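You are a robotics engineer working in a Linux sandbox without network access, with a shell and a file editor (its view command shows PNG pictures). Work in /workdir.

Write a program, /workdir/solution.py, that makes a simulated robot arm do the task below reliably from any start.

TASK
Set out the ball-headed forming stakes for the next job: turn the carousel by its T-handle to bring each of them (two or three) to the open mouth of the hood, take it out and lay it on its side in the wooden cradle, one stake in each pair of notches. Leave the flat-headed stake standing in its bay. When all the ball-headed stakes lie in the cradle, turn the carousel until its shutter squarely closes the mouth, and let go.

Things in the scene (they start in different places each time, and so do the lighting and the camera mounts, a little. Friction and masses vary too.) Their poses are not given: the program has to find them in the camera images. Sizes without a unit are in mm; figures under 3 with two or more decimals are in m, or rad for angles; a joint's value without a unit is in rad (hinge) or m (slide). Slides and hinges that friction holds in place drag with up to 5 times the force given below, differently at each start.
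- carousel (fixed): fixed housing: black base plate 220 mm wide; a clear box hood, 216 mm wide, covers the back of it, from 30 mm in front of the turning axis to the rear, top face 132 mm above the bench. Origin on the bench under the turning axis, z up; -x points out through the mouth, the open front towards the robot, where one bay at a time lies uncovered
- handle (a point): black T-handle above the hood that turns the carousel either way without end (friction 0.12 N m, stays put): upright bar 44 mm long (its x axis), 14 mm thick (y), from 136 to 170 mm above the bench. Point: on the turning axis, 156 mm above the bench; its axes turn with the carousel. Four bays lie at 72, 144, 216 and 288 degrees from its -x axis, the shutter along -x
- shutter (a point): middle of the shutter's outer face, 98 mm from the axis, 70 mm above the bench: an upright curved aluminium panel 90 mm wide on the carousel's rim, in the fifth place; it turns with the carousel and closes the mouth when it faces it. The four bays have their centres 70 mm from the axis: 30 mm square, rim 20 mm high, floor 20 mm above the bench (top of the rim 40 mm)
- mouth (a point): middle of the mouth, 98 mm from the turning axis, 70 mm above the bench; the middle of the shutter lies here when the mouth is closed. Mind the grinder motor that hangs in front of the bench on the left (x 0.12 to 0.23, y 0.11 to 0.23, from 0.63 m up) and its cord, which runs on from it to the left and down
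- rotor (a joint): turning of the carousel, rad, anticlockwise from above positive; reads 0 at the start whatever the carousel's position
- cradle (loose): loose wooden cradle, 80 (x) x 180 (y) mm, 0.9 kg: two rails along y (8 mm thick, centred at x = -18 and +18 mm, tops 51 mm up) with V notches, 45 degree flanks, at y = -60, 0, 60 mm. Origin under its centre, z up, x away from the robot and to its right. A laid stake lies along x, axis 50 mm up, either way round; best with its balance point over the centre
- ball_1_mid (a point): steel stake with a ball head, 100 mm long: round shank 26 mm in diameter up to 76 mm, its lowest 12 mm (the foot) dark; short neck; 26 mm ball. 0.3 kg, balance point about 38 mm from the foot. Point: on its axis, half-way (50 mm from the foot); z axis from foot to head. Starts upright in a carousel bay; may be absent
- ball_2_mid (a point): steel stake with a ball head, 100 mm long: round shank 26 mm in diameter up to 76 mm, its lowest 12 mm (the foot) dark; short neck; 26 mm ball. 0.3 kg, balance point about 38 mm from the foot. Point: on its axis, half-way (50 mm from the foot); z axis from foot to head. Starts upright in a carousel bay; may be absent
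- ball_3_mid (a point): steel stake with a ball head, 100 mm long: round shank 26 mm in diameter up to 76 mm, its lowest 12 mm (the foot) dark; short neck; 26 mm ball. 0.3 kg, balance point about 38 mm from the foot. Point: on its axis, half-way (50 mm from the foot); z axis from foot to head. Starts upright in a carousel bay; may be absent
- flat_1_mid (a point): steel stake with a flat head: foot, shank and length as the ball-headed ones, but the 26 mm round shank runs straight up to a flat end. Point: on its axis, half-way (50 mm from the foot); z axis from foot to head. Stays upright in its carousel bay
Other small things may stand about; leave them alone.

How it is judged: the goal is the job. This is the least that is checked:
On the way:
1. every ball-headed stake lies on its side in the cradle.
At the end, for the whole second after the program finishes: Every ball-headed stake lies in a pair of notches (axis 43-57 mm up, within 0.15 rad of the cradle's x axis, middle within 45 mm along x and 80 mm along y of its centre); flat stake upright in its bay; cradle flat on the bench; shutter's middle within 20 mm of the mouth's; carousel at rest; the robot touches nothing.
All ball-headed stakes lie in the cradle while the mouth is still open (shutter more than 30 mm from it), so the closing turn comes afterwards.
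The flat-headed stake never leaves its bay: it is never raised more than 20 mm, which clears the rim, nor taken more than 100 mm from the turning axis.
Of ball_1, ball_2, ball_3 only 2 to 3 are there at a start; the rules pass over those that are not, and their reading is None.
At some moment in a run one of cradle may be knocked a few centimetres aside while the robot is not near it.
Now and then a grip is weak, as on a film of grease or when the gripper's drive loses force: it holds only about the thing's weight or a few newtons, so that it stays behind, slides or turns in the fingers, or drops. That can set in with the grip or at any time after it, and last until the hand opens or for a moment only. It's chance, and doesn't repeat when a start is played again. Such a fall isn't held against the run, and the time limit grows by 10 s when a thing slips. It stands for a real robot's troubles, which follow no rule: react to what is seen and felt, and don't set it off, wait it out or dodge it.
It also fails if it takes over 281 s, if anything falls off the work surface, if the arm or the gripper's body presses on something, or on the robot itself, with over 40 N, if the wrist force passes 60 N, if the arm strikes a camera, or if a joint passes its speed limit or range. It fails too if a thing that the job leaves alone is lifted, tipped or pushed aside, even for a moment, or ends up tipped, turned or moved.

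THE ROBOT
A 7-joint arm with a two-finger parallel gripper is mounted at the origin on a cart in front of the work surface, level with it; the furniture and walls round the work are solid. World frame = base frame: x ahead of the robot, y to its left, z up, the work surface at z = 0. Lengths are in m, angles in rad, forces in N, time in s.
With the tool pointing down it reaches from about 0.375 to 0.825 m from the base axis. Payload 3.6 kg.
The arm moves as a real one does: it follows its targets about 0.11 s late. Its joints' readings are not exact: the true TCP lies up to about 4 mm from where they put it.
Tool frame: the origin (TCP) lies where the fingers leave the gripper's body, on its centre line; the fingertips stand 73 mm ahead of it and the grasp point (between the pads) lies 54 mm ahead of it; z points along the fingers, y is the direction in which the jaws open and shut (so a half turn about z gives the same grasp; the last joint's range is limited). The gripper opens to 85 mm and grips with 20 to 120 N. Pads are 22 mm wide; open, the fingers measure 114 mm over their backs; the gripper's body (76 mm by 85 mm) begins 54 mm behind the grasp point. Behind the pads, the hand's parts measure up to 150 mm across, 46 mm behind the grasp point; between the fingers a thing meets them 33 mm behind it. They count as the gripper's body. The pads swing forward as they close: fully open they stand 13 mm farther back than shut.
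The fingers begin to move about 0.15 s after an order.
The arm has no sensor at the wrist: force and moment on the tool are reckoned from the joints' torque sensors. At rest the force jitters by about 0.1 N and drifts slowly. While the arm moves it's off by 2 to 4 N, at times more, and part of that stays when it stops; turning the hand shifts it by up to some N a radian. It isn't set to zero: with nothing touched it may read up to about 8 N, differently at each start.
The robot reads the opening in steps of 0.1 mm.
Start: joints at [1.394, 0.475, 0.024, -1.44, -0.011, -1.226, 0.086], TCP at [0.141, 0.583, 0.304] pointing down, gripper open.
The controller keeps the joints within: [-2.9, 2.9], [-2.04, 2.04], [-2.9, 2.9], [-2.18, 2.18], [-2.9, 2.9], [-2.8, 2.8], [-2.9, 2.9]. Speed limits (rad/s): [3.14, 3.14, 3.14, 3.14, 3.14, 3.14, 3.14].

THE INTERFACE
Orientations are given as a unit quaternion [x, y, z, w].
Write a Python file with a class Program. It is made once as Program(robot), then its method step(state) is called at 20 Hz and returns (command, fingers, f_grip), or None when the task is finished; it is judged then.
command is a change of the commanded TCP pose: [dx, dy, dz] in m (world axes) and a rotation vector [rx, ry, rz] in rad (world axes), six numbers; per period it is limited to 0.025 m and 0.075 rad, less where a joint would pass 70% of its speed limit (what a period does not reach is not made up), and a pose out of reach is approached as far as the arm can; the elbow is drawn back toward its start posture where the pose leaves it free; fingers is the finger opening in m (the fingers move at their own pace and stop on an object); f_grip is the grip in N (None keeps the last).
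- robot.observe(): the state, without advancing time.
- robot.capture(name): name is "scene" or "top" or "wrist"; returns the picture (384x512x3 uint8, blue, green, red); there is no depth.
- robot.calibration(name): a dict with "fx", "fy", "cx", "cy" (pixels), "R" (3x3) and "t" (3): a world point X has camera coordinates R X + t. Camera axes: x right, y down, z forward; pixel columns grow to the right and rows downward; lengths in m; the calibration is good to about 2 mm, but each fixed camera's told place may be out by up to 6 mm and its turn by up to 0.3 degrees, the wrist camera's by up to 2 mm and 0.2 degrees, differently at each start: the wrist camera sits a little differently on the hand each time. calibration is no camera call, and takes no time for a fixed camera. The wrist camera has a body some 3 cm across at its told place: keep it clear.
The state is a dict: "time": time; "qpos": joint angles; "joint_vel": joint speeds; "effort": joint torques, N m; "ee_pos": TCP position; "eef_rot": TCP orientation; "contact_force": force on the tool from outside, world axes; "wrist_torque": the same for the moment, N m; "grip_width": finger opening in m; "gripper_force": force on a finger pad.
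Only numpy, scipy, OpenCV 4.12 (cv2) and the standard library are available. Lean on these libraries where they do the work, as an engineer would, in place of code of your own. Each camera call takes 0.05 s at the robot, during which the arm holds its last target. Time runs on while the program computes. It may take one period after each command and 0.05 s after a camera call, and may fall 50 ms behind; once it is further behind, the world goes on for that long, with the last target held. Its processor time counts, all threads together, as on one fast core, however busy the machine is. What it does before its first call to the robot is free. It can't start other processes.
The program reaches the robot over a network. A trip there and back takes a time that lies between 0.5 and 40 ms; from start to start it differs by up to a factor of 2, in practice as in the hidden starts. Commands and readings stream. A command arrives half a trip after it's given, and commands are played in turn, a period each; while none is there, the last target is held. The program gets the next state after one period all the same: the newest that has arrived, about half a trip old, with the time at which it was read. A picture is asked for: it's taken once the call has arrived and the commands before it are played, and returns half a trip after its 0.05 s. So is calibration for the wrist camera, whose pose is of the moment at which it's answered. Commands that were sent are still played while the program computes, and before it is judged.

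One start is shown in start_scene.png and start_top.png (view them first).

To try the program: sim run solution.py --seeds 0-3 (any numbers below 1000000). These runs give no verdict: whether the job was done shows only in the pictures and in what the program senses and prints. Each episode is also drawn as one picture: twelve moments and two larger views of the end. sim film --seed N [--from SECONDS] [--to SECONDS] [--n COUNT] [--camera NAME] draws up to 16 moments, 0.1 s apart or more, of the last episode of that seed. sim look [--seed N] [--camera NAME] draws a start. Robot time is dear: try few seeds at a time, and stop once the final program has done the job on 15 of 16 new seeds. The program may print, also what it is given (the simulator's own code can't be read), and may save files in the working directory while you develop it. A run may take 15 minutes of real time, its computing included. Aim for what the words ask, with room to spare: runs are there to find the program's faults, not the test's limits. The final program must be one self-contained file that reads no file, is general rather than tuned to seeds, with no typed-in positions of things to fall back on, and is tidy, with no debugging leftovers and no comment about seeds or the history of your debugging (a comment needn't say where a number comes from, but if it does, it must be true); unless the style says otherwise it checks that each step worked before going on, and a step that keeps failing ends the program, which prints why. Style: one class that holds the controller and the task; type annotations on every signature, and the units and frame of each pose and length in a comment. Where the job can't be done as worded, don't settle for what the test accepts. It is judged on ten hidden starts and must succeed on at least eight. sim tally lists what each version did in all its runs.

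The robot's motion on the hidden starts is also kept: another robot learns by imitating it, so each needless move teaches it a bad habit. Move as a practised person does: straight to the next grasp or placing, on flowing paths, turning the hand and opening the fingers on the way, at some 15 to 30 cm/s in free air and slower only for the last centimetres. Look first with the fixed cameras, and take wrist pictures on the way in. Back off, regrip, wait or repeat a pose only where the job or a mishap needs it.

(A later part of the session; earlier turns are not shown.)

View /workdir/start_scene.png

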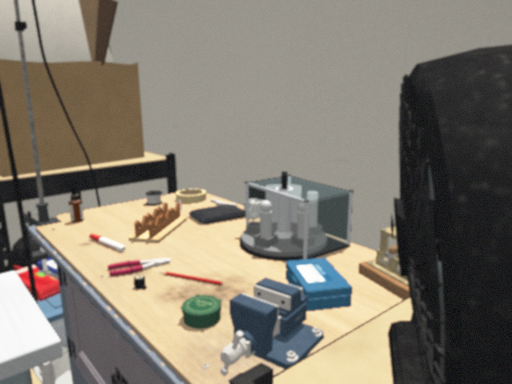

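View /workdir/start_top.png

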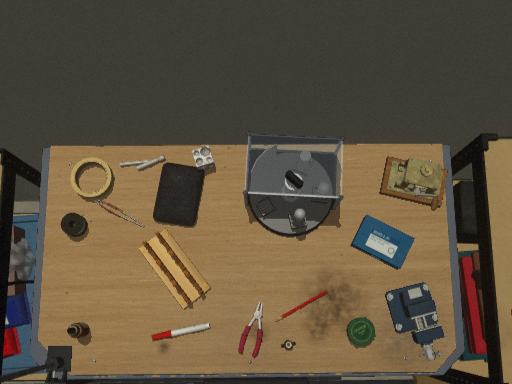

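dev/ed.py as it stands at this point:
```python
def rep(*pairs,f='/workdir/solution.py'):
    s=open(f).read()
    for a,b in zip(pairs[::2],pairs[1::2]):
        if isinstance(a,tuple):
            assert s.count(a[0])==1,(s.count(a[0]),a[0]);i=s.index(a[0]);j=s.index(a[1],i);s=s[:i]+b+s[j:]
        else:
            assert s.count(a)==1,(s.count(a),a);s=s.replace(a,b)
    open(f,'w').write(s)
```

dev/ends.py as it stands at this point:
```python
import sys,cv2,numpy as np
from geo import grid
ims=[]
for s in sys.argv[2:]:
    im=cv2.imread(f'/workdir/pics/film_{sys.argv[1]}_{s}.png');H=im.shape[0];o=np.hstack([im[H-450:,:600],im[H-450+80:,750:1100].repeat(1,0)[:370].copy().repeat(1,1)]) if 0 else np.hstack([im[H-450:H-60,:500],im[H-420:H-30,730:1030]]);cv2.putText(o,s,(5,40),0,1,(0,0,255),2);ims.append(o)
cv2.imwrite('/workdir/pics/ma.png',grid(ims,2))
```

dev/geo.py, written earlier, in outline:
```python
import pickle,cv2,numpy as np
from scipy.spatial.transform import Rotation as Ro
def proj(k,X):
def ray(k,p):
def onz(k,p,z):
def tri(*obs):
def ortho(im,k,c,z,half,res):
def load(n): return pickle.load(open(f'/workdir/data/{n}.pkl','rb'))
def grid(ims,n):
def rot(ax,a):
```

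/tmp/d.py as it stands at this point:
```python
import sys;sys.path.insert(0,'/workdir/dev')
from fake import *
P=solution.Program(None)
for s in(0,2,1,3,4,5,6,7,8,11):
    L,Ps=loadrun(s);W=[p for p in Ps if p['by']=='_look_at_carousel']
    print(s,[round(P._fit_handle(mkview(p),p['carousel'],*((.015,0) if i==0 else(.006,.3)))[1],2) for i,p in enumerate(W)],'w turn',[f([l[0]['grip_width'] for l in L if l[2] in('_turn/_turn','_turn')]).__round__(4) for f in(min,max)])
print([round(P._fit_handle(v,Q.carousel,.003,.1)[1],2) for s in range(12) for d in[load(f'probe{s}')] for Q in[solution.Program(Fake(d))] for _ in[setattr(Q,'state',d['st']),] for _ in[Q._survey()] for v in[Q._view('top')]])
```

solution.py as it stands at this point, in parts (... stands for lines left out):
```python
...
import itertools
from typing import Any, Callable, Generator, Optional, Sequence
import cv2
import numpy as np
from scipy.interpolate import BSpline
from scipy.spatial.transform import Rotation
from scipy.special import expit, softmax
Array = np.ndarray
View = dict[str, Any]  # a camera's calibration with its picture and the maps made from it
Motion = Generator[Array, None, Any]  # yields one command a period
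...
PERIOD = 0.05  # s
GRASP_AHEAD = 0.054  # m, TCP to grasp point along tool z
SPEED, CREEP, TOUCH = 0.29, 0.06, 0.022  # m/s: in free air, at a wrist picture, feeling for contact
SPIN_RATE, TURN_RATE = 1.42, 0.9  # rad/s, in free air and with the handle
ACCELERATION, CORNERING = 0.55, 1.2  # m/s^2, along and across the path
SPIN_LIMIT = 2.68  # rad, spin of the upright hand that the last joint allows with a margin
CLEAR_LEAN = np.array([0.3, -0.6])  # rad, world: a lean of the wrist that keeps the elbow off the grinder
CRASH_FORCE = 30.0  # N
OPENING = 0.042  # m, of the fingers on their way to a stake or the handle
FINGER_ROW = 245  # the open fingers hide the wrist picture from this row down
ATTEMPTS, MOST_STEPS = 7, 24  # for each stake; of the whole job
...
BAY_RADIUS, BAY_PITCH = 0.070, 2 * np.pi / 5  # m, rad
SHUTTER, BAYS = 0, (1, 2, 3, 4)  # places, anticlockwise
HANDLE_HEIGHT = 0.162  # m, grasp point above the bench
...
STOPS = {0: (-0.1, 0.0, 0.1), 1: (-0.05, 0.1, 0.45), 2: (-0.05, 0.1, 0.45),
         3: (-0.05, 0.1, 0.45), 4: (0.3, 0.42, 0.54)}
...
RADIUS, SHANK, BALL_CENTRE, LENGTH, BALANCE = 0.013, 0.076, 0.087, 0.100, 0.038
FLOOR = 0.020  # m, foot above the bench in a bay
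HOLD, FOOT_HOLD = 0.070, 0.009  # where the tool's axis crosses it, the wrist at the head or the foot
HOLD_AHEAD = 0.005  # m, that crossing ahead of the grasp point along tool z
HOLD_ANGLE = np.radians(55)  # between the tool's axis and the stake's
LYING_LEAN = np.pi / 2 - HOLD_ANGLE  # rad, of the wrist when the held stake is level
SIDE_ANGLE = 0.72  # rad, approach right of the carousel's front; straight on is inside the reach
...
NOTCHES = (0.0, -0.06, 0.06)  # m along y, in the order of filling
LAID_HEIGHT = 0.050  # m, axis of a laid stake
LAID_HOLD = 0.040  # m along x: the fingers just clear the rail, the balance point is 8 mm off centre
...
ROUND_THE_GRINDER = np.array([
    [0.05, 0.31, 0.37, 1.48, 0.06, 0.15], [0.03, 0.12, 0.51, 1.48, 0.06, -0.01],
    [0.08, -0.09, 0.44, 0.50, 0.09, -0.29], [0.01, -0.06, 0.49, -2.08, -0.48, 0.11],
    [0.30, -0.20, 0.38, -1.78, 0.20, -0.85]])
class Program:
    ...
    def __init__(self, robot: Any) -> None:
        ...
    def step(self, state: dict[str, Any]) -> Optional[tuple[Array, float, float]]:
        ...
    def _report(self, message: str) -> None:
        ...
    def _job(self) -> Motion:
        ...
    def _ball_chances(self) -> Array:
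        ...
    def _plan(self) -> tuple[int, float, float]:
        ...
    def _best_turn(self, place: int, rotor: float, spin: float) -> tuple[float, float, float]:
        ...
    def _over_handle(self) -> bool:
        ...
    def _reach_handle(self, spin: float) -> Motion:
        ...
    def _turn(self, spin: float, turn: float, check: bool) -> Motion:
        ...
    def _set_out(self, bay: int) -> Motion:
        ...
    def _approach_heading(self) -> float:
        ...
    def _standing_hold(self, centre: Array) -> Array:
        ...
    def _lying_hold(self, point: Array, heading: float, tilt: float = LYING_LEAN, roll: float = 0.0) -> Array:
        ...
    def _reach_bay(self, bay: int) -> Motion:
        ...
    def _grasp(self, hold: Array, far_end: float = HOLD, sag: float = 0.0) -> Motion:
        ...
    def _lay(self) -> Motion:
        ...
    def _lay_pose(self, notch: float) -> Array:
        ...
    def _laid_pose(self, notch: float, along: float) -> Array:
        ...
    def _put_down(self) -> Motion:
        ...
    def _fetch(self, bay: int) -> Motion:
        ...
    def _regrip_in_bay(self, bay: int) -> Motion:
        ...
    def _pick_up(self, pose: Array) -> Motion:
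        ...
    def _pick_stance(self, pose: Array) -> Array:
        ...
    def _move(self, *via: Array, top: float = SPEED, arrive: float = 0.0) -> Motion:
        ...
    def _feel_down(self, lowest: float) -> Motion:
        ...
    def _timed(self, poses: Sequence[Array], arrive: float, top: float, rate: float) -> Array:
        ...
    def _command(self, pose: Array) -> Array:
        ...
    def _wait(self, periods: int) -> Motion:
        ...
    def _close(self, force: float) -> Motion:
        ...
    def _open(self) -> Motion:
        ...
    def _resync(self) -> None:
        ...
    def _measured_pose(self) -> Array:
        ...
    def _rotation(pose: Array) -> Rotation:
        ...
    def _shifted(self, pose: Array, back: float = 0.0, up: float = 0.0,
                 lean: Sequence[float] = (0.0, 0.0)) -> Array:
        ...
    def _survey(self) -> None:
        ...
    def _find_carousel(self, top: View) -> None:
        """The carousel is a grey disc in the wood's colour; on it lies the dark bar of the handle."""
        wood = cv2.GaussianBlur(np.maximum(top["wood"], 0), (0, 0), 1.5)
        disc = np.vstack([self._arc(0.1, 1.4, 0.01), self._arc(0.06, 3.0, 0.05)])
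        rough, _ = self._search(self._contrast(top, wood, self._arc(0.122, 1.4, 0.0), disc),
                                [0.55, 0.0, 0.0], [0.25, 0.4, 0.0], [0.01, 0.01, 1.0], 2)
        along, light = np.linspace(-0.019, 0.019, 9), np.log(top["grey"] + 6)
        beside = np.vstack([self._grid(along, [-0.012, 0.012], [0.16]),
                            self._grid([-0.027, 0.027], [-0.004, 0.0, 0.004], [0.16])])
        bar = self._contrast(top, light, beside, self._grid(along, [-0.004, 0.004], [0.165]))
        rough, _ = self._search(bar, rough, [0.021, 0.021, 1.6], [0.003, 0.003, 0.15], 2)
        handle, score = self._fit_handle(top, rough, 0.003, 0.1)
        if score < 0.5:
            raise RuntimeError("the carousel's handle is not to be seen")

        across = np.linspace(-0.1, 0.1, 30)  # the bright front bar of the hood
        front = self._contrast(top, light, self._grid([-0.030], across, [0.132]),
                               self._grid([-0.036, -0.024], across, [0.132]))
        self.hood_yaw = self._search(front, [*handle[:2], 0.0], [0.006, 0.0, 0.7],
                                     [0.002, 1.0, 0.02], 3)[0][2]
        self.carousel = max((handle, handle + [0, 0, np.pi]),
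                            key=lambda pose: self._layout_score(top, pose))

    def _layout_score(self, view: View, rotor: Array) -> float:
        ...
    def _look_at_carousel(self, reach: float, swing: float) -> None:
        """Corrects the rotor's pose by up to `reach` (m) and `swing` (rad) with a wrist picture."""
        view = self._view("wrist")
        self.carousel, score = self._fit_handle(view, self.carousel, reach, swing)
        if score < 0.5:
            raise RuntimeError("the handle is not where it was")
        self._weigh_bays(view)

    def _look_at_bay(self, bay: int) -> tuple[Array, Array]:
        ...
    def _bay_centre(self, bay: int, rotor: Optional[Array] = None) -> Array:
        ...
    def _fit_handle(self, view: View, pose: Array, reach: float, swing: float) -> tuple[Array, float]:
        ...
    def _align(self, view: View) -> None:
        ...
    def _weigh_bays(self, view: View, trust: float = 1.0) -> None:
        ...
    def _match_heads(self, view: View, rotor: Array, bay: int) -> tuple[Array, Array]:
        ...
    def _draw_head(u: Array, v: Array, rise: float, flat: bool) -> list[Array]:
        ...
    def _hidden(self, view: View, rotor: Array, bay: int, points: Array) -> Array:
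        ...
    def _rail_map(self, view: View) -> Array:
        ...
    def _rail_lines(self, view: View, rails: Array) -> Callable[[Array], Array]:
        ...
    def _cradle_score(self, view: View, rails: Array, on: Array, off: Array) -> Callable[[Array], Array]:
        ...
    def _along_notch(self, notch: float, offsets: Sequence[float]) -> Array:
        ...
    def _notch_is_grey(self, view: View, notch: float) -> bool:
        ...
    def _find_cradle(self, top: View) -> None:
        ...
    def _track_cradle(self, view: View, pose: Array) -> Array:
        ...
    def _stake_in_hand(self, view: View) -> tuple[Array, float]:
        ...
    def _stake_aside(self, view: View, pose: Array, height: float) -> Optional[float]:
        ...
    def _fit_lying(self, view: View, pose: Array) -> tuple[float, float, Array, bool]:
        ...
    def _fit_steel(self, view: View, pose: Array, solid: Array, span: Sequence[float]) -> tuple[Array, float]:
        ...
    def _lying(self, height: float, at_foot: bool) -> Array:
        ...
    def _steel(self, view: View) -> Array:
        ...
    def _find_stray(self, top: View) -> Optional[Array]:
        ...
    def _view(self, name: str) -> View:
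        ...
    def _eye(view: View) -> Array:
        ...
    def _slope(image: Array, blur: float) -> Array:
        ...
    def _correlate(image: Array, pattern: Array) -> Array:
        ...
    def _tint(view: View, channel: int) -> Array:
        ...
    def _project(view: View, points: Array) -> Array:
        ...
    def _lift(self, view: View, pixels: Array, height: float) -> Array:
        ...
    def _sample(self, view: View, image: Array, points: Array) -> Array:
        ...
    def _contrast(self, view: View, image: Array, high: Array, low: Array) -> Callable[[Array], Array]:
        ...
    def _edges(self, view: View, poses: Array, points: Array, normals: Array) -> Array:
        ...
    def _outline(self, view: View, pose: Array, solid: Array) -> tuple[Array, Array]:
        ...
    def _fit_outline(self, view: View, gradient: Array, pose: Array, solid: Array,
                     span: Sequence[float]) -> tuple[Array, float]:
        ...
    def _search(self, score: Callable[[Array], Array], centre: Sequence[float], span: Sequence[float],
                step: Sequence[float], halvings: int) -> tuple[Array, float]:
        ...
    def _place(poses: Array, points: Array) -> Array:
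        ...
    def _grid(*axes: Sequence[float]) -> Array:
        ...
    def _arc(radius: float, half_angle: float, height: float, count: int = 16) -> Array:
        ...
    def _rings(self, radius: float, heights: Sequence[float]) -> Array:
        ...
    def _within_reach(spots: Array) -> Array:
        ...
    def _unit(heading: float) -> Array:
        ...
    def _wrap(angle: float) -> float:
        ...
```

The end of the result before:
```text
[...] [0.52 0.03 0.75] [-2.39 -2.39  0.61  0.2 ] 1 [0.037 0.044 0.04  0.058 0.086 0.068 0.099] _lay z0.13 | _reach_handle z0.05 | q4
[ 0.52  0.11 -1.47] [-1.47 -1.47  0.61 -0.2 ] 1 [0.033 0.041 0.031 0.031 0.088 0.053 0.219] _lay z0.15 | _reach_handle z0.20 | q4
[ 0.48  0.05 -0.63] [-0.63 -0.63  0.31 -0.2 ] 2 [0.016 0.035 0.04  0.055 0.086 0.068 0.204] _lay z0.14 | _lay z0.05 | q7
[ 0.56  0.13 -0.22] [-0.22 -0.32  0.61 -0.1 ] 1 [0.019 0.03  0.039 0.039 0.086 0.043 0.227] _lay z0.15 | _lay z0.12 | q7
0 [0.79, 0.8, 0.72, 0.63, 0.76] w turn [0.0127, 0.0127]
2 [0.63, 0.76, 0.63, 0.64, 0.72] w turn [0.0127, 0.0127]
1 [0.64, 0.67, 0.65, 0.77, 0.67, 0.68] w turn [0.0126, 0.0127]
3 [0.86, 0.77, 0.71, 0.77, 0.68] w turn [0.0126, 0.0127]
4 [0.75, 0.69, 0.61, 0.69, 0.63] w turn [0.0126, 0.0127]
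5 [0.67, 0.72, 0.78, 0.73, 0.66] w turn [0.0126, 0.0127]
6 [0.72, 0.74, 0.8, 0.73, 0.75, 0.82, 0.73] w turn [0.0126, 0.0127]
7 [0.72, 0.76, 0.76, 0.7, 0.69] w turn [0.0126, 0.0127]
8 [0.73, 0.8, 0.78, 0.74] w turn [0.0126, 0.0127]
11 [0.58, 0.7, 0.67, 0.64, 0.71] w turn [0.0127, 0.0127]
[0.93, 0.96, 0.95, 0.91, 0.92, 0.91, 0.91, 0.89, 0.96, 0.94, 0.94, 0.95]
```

```bash
cd /workdir && python3 - <<'E'
import sys;sys.path.insert(0,'/workdir/dev')
from ed import rep
rep('''        if score < 0.5:
            raise RuntimeError("the handle is not where''','''        if score < 0.35:
            raise RuntimeError("the handle is not where''')
E
sim run solution.py --seeds 100-103 | tee /tmp/r; V=$(grep -o 'film_[0-9]*' /tmp/r | head -1 | cut -d_ -f2); python3 dev/ends.py $V 100 101 102 103
```

View /workdir/pics/ma.png

```text
seed 100: ran (42.58 s, 0.36 s of it while the program computed)
  peaks (forces smoothed over 0.04 s; joint_speed as a share of its limit): {'wrist_N': 17.7, 'joint_speed': 0.52}
  printed:
    41.2 s: done: 2 stakes laid, the mouth is closed
seed 101: ran (51.72 s, 0.39 s of it while the program computed)
  peaks (forces smoothed over 0.04 s; joint_speed as a share of its limit): {'wrist_N': 24.56, 'joint_speed': 0.59}
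  printed:
    50.4 s: done: 3 stakes laid, the mouth is closed
seed 102: ran (43.78 s, 0.32 s of it while the program computed)
  peaks (forces smoothed over 0.04 s; joint_speed as a share of its limit): {'wrist_N': 20.48, 'joint_speed': 0.63}
  printed:
    42.4 s: done: 2 stakes laid, the mouth is closed
seed 103: ran (42.51 s, 0.29 s of it while the program computed)
  peaks (forces smoothed over 0.04 s; joint_speed as a share of its limit): {'wrist_N': 19.13, 'joint_speed': 0.49}
  printed:
    41.2 s: done: 2 stakes laid, the mouth is closed
seed 100 drawn, picture: /workdir/pics/film_36_100.png
seed 101 drawn, picture: /workdir/pics/film_36_101.png
seed 102 drawn, picture: /workdir/pics/film_36_102.png
seed 103 drawn, picture: /workdir/pics/film_36_103.png
4 run
```

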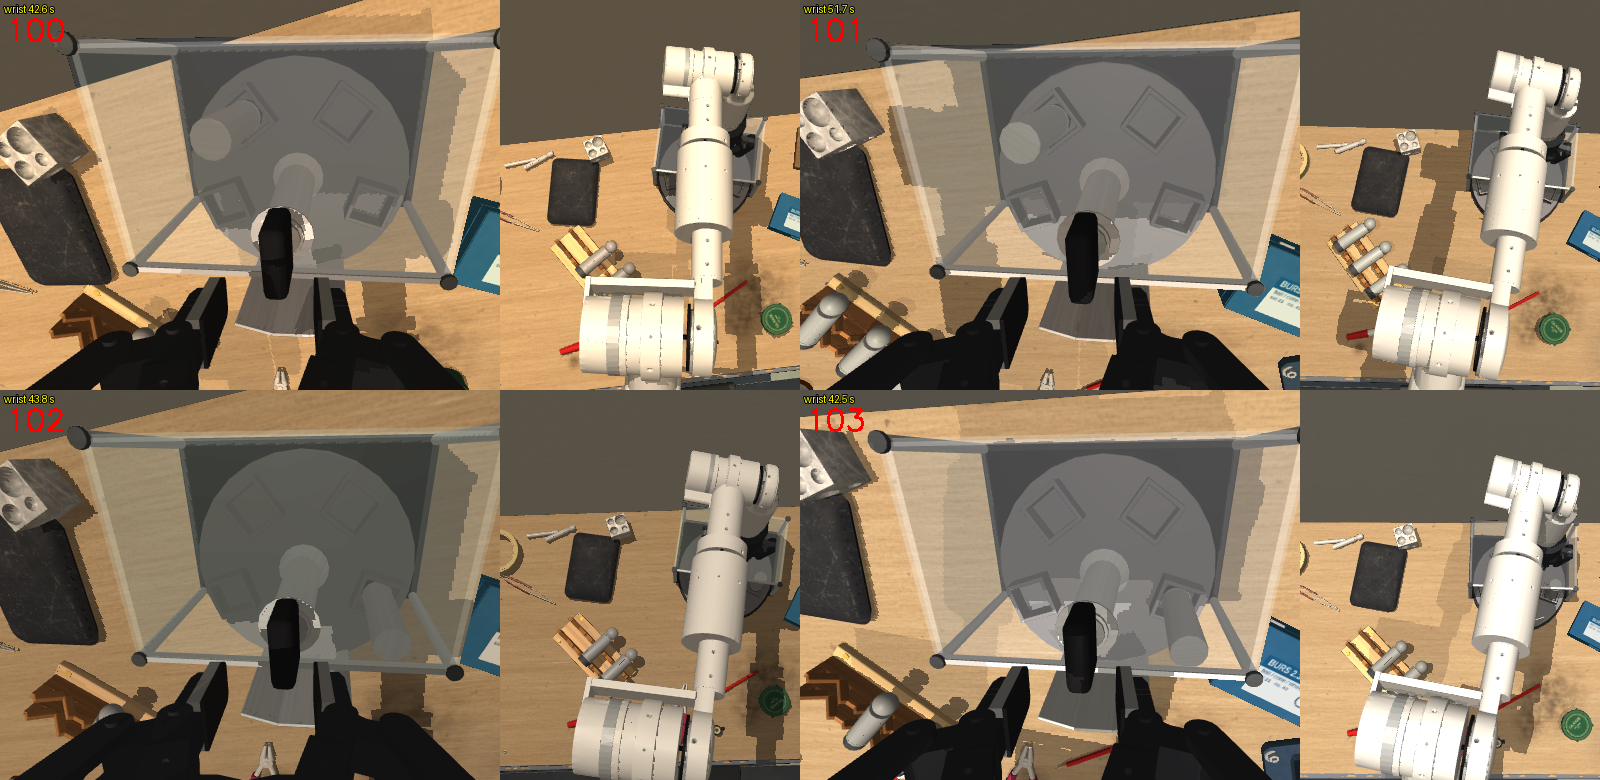

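```bash
cd /workdir && cat > dev/ends.py <<'E'
import sys,cv2,glob,numpy as np
from geo import grid
ims=[]
for s in sys.argv[1:]:
    f=max(glob.glob(f'/workdir/pics/film_*_{s}.png'),key=lambda f:int(f.split('_')[1]));im=cv2.imread(f);H=im.shape[0]
    o=np.hstack([im[H-420:H-90,90:500],im[H-330:H-90,750:930].repeat(11,0)[::8][:330].repeat(11,1)[:,::8],cv2.resize(im[550:610,970:1040],None,fx=5.5,fy=5.5,interpolation=cv2.INTER_CUBIC)]);cv2.putText(o,s,(5,30),0,1,(0,0,255),2);ims.append(o)
cv2.imwrite('/workdir/pics/ma.png',grid(ims,2))
E
sim run solution.py --seeds 104-109 | grep -v drawn; python3 dev/ends.py 100 101 102 103 104 105 106 107 108 109
```

View /workdir/pics/ma.png

```text
seed 104: ran (66.65 s, 0.72 s of it while the program computed)
  peaks (forces smoothed over 0.04 s; joint_speed as a share of its limit): {'wrist_N': 22.31, 'joint_speed': 0.52}
  printed:
    34.0 s: a stake is neither in the fingers nor in its notches
    65.3 s: done: 3 stakes laid, the mouth is closed
seed 105: ran (56.79 s, 0.38 s of it while the program computed)
  peaks (forces smoothed over 0.04 s; joint_speed as a share of its limit): {'wrist_N': 22.49, 'joint_speed': 0.46}
  printed:
    55.4 s: done: 3 stakes laid, the mouth is closed
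seed 106: ran (56.09 s, 0.42 s of it while the program computed)
  peaks (forces smoothed over 0.04 s; joint_speed as a share of its limit): {'wrist_N': 20.3, 'joint_speed': 0.47}
  printed:
    54.7 s: done: 3 stakes laid, the mouth is closed
seed 107: ran (41.38 s, 0.35 s of it while the program computed)
  peaks (forces smoothed over 0.04 s; joint_speed as a share of its limit): {'wrist_N': 23.97, 'joint_speed': 0.47}
  printed:
    40.0 s: done: 2 stakes laid, the mouth is closed
seed 108: ran (37.18 s, 0.32 s of it while the program computed)
  peaks (forces smoothed over 0.04 s; joint_speed as a share of its limit): {'wrist_N': 18.28, 'joint_speed': 0.51}
  printed:
    35.8 s: done: 2 stakes laid, the mouth is closed
seed 109: ran (41.55 s, 0.33 s of it while the program computed)
  peaks (forces smoothed over 0.04 s; joint_speed as a share of its limit): {'wrist_N': 21.7, 'joint_speed': 0.47}
  printed:
    40.2 s: done: 2 stakes laid, the mouth is closed
6 run
```

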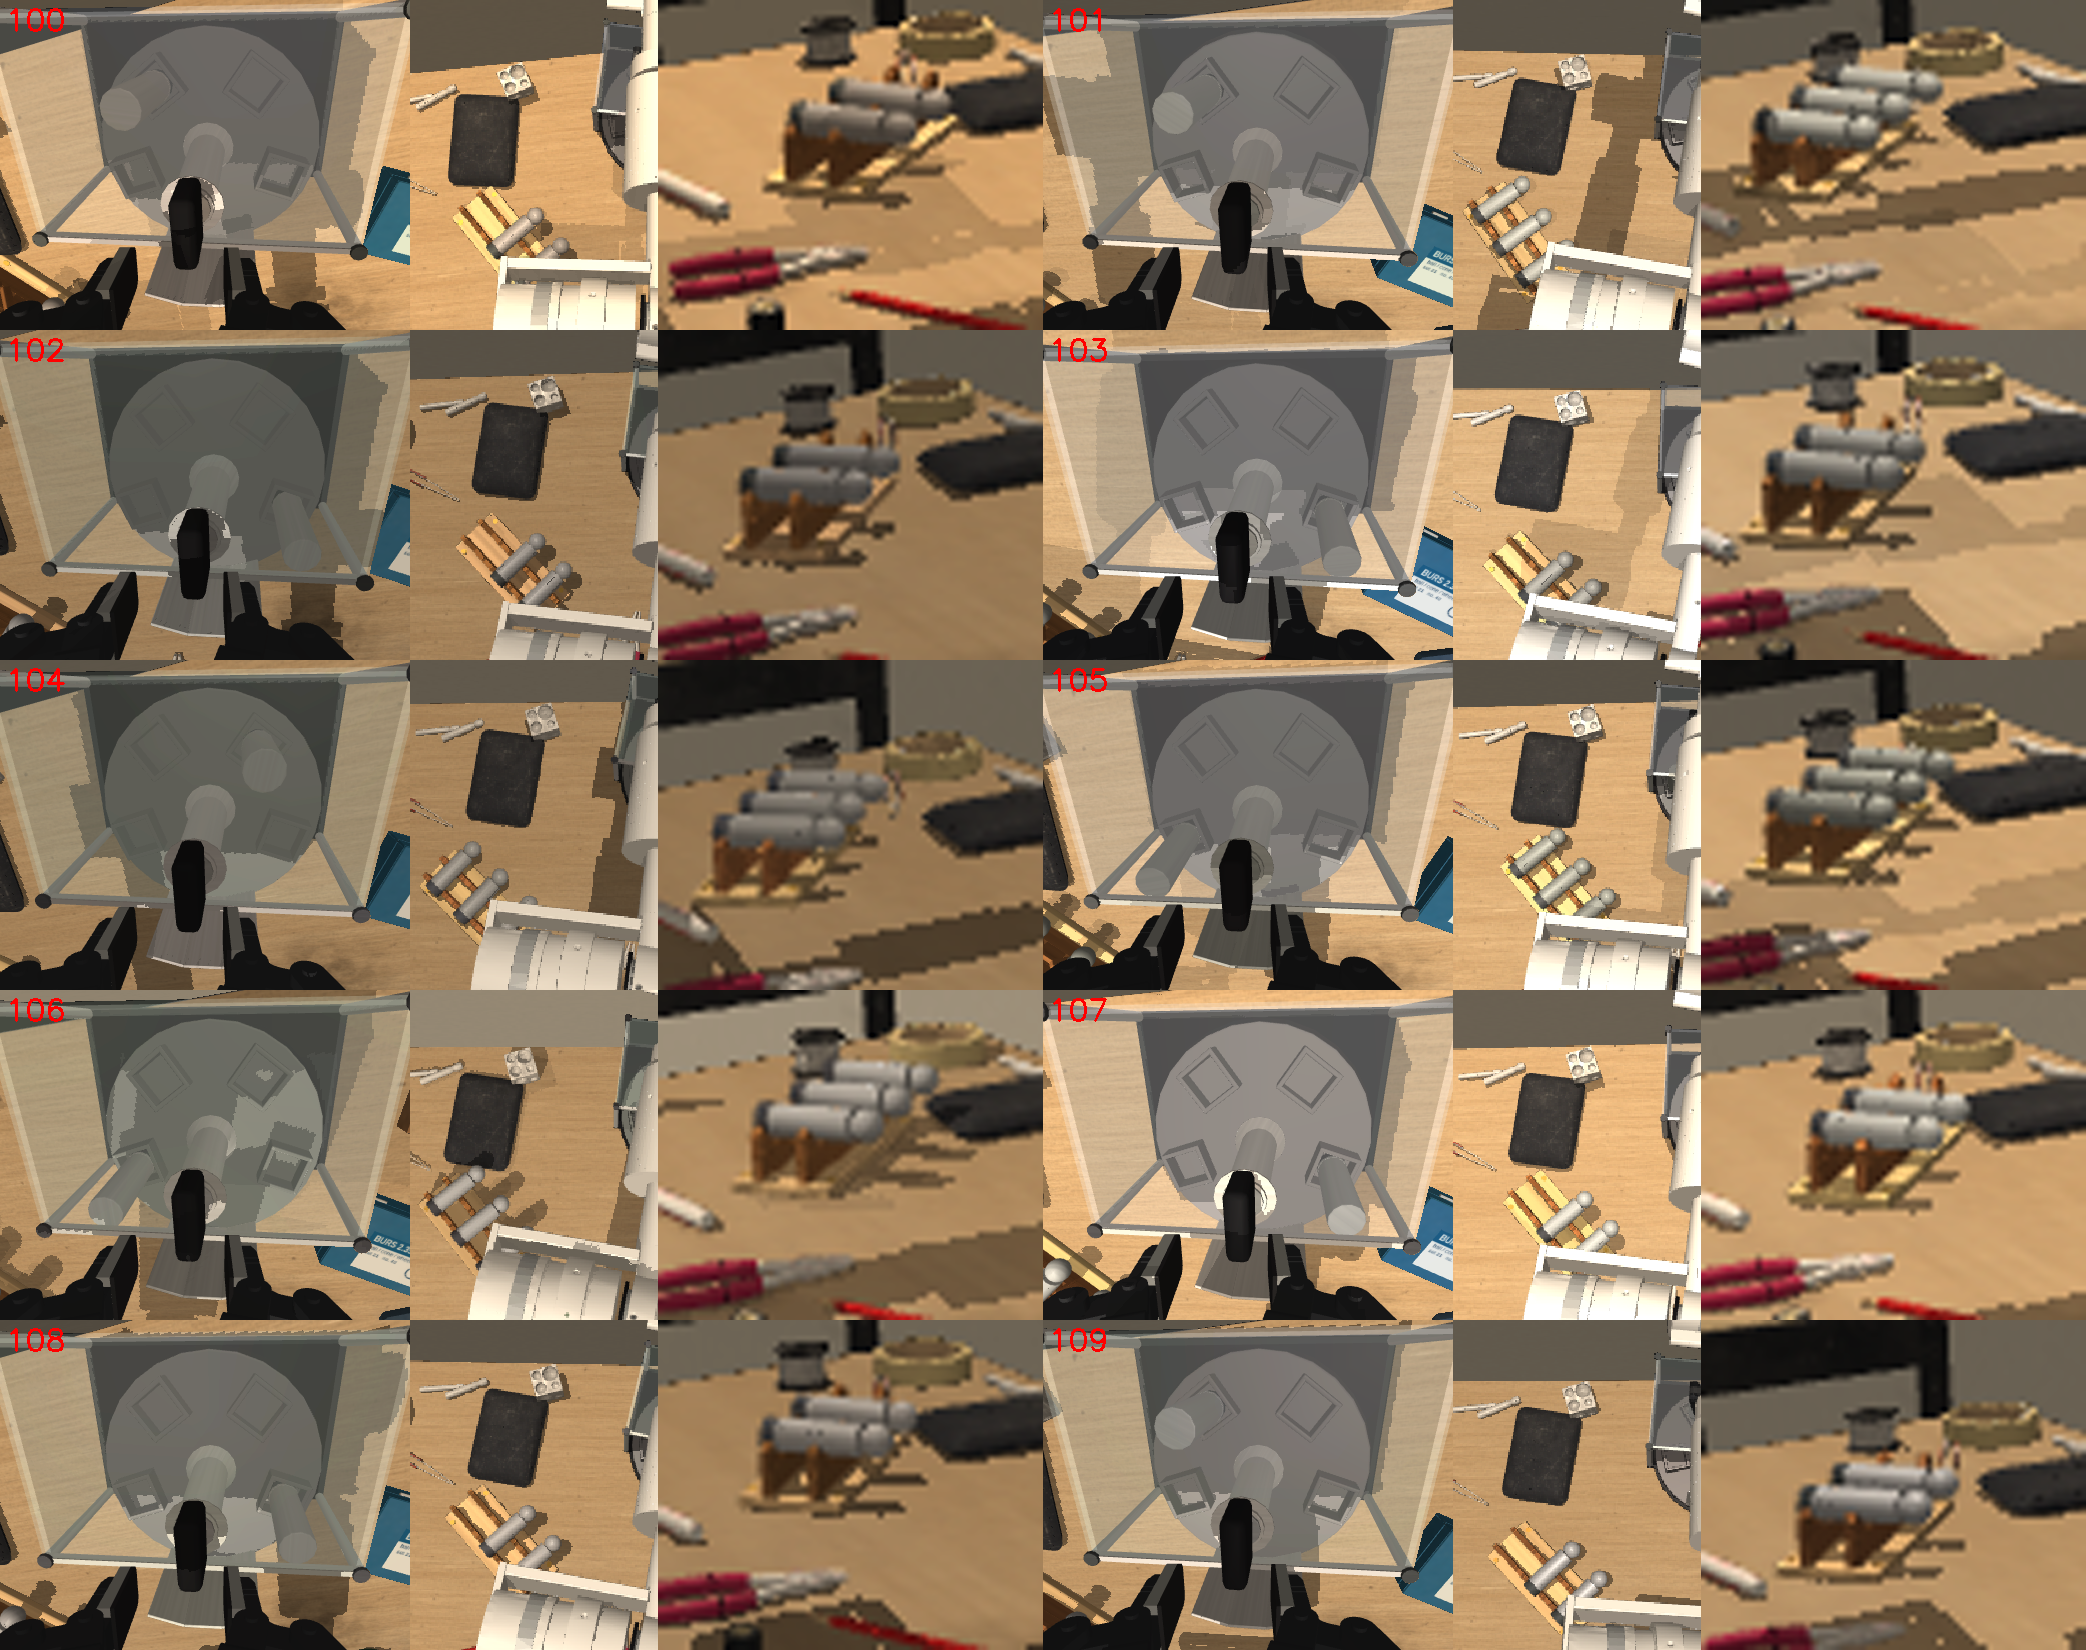

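```bash
cd /workdir && sim film --seed 104 --from 30.5 --to 42.5 --n 16 --camera wrist
```

```text
picture: /workdir/pics/part_9_104.png
```

View /workdir/pics/part_9_104.png

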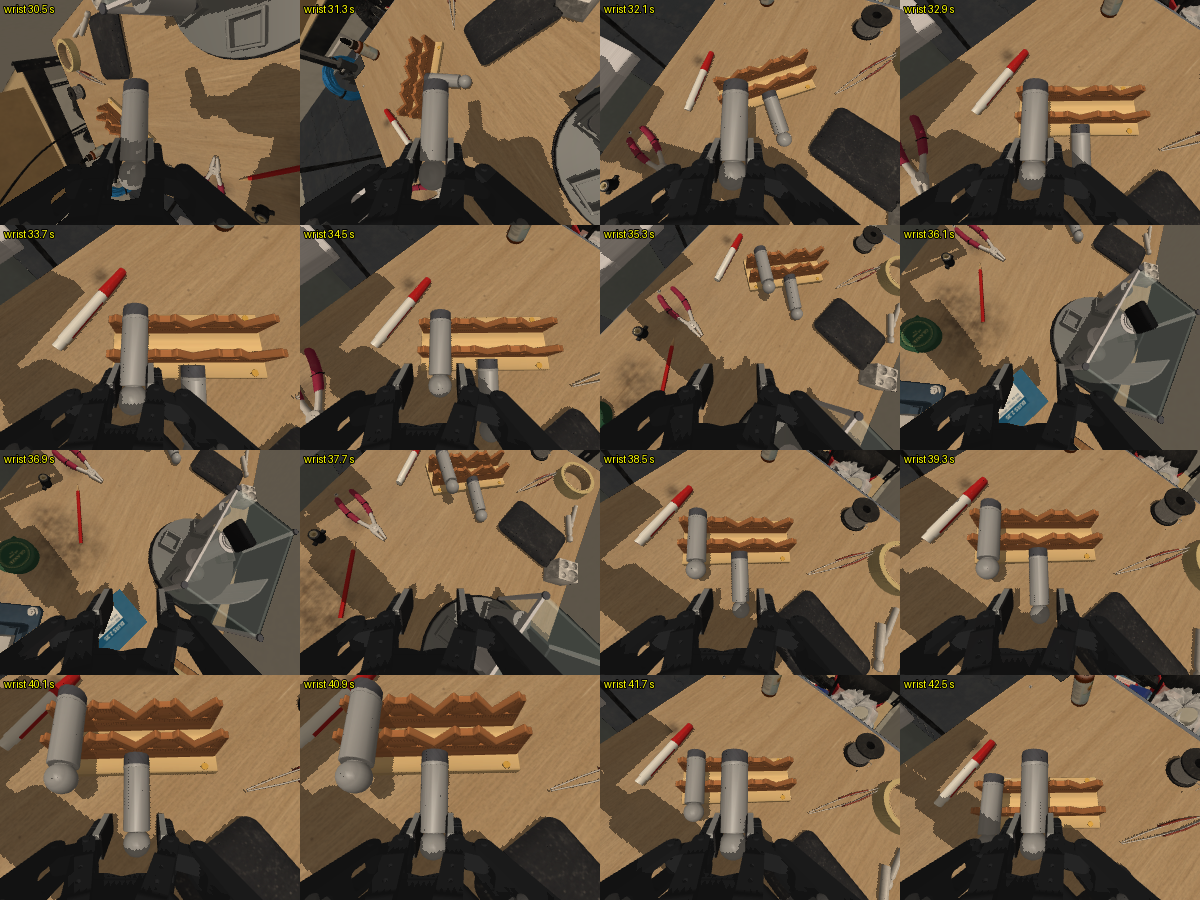

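```bash
cd /workdir && sim film --seed 104 --from 16 --to 31 --n 16 --camera scene; python3 - <<'E'
import cv2,glob,numpy as np
im=cv2.imread('/workdir/pics/part_10_104.png');print(im.shape)
t=[cv2.resize(np.vstack([im[y:y+14,x:x+80],im[y+95:y+160,x+60:x+140]]),None,fx=5,fy=5,interpolation=cv2.INTER_CUBIC) for y in range(0,900,225) for x in range(0,1200,300)]
cv2.imwrite('/workdir/pics/ma.png',np.vstack([np.hstack(t[i:i+4]) for i in range(0,16,4)]))
E
```

View /workdir/pics/ma.png

```text
picture: /workdir/pics/part_10_104.png
(900, 1200, 3)
```

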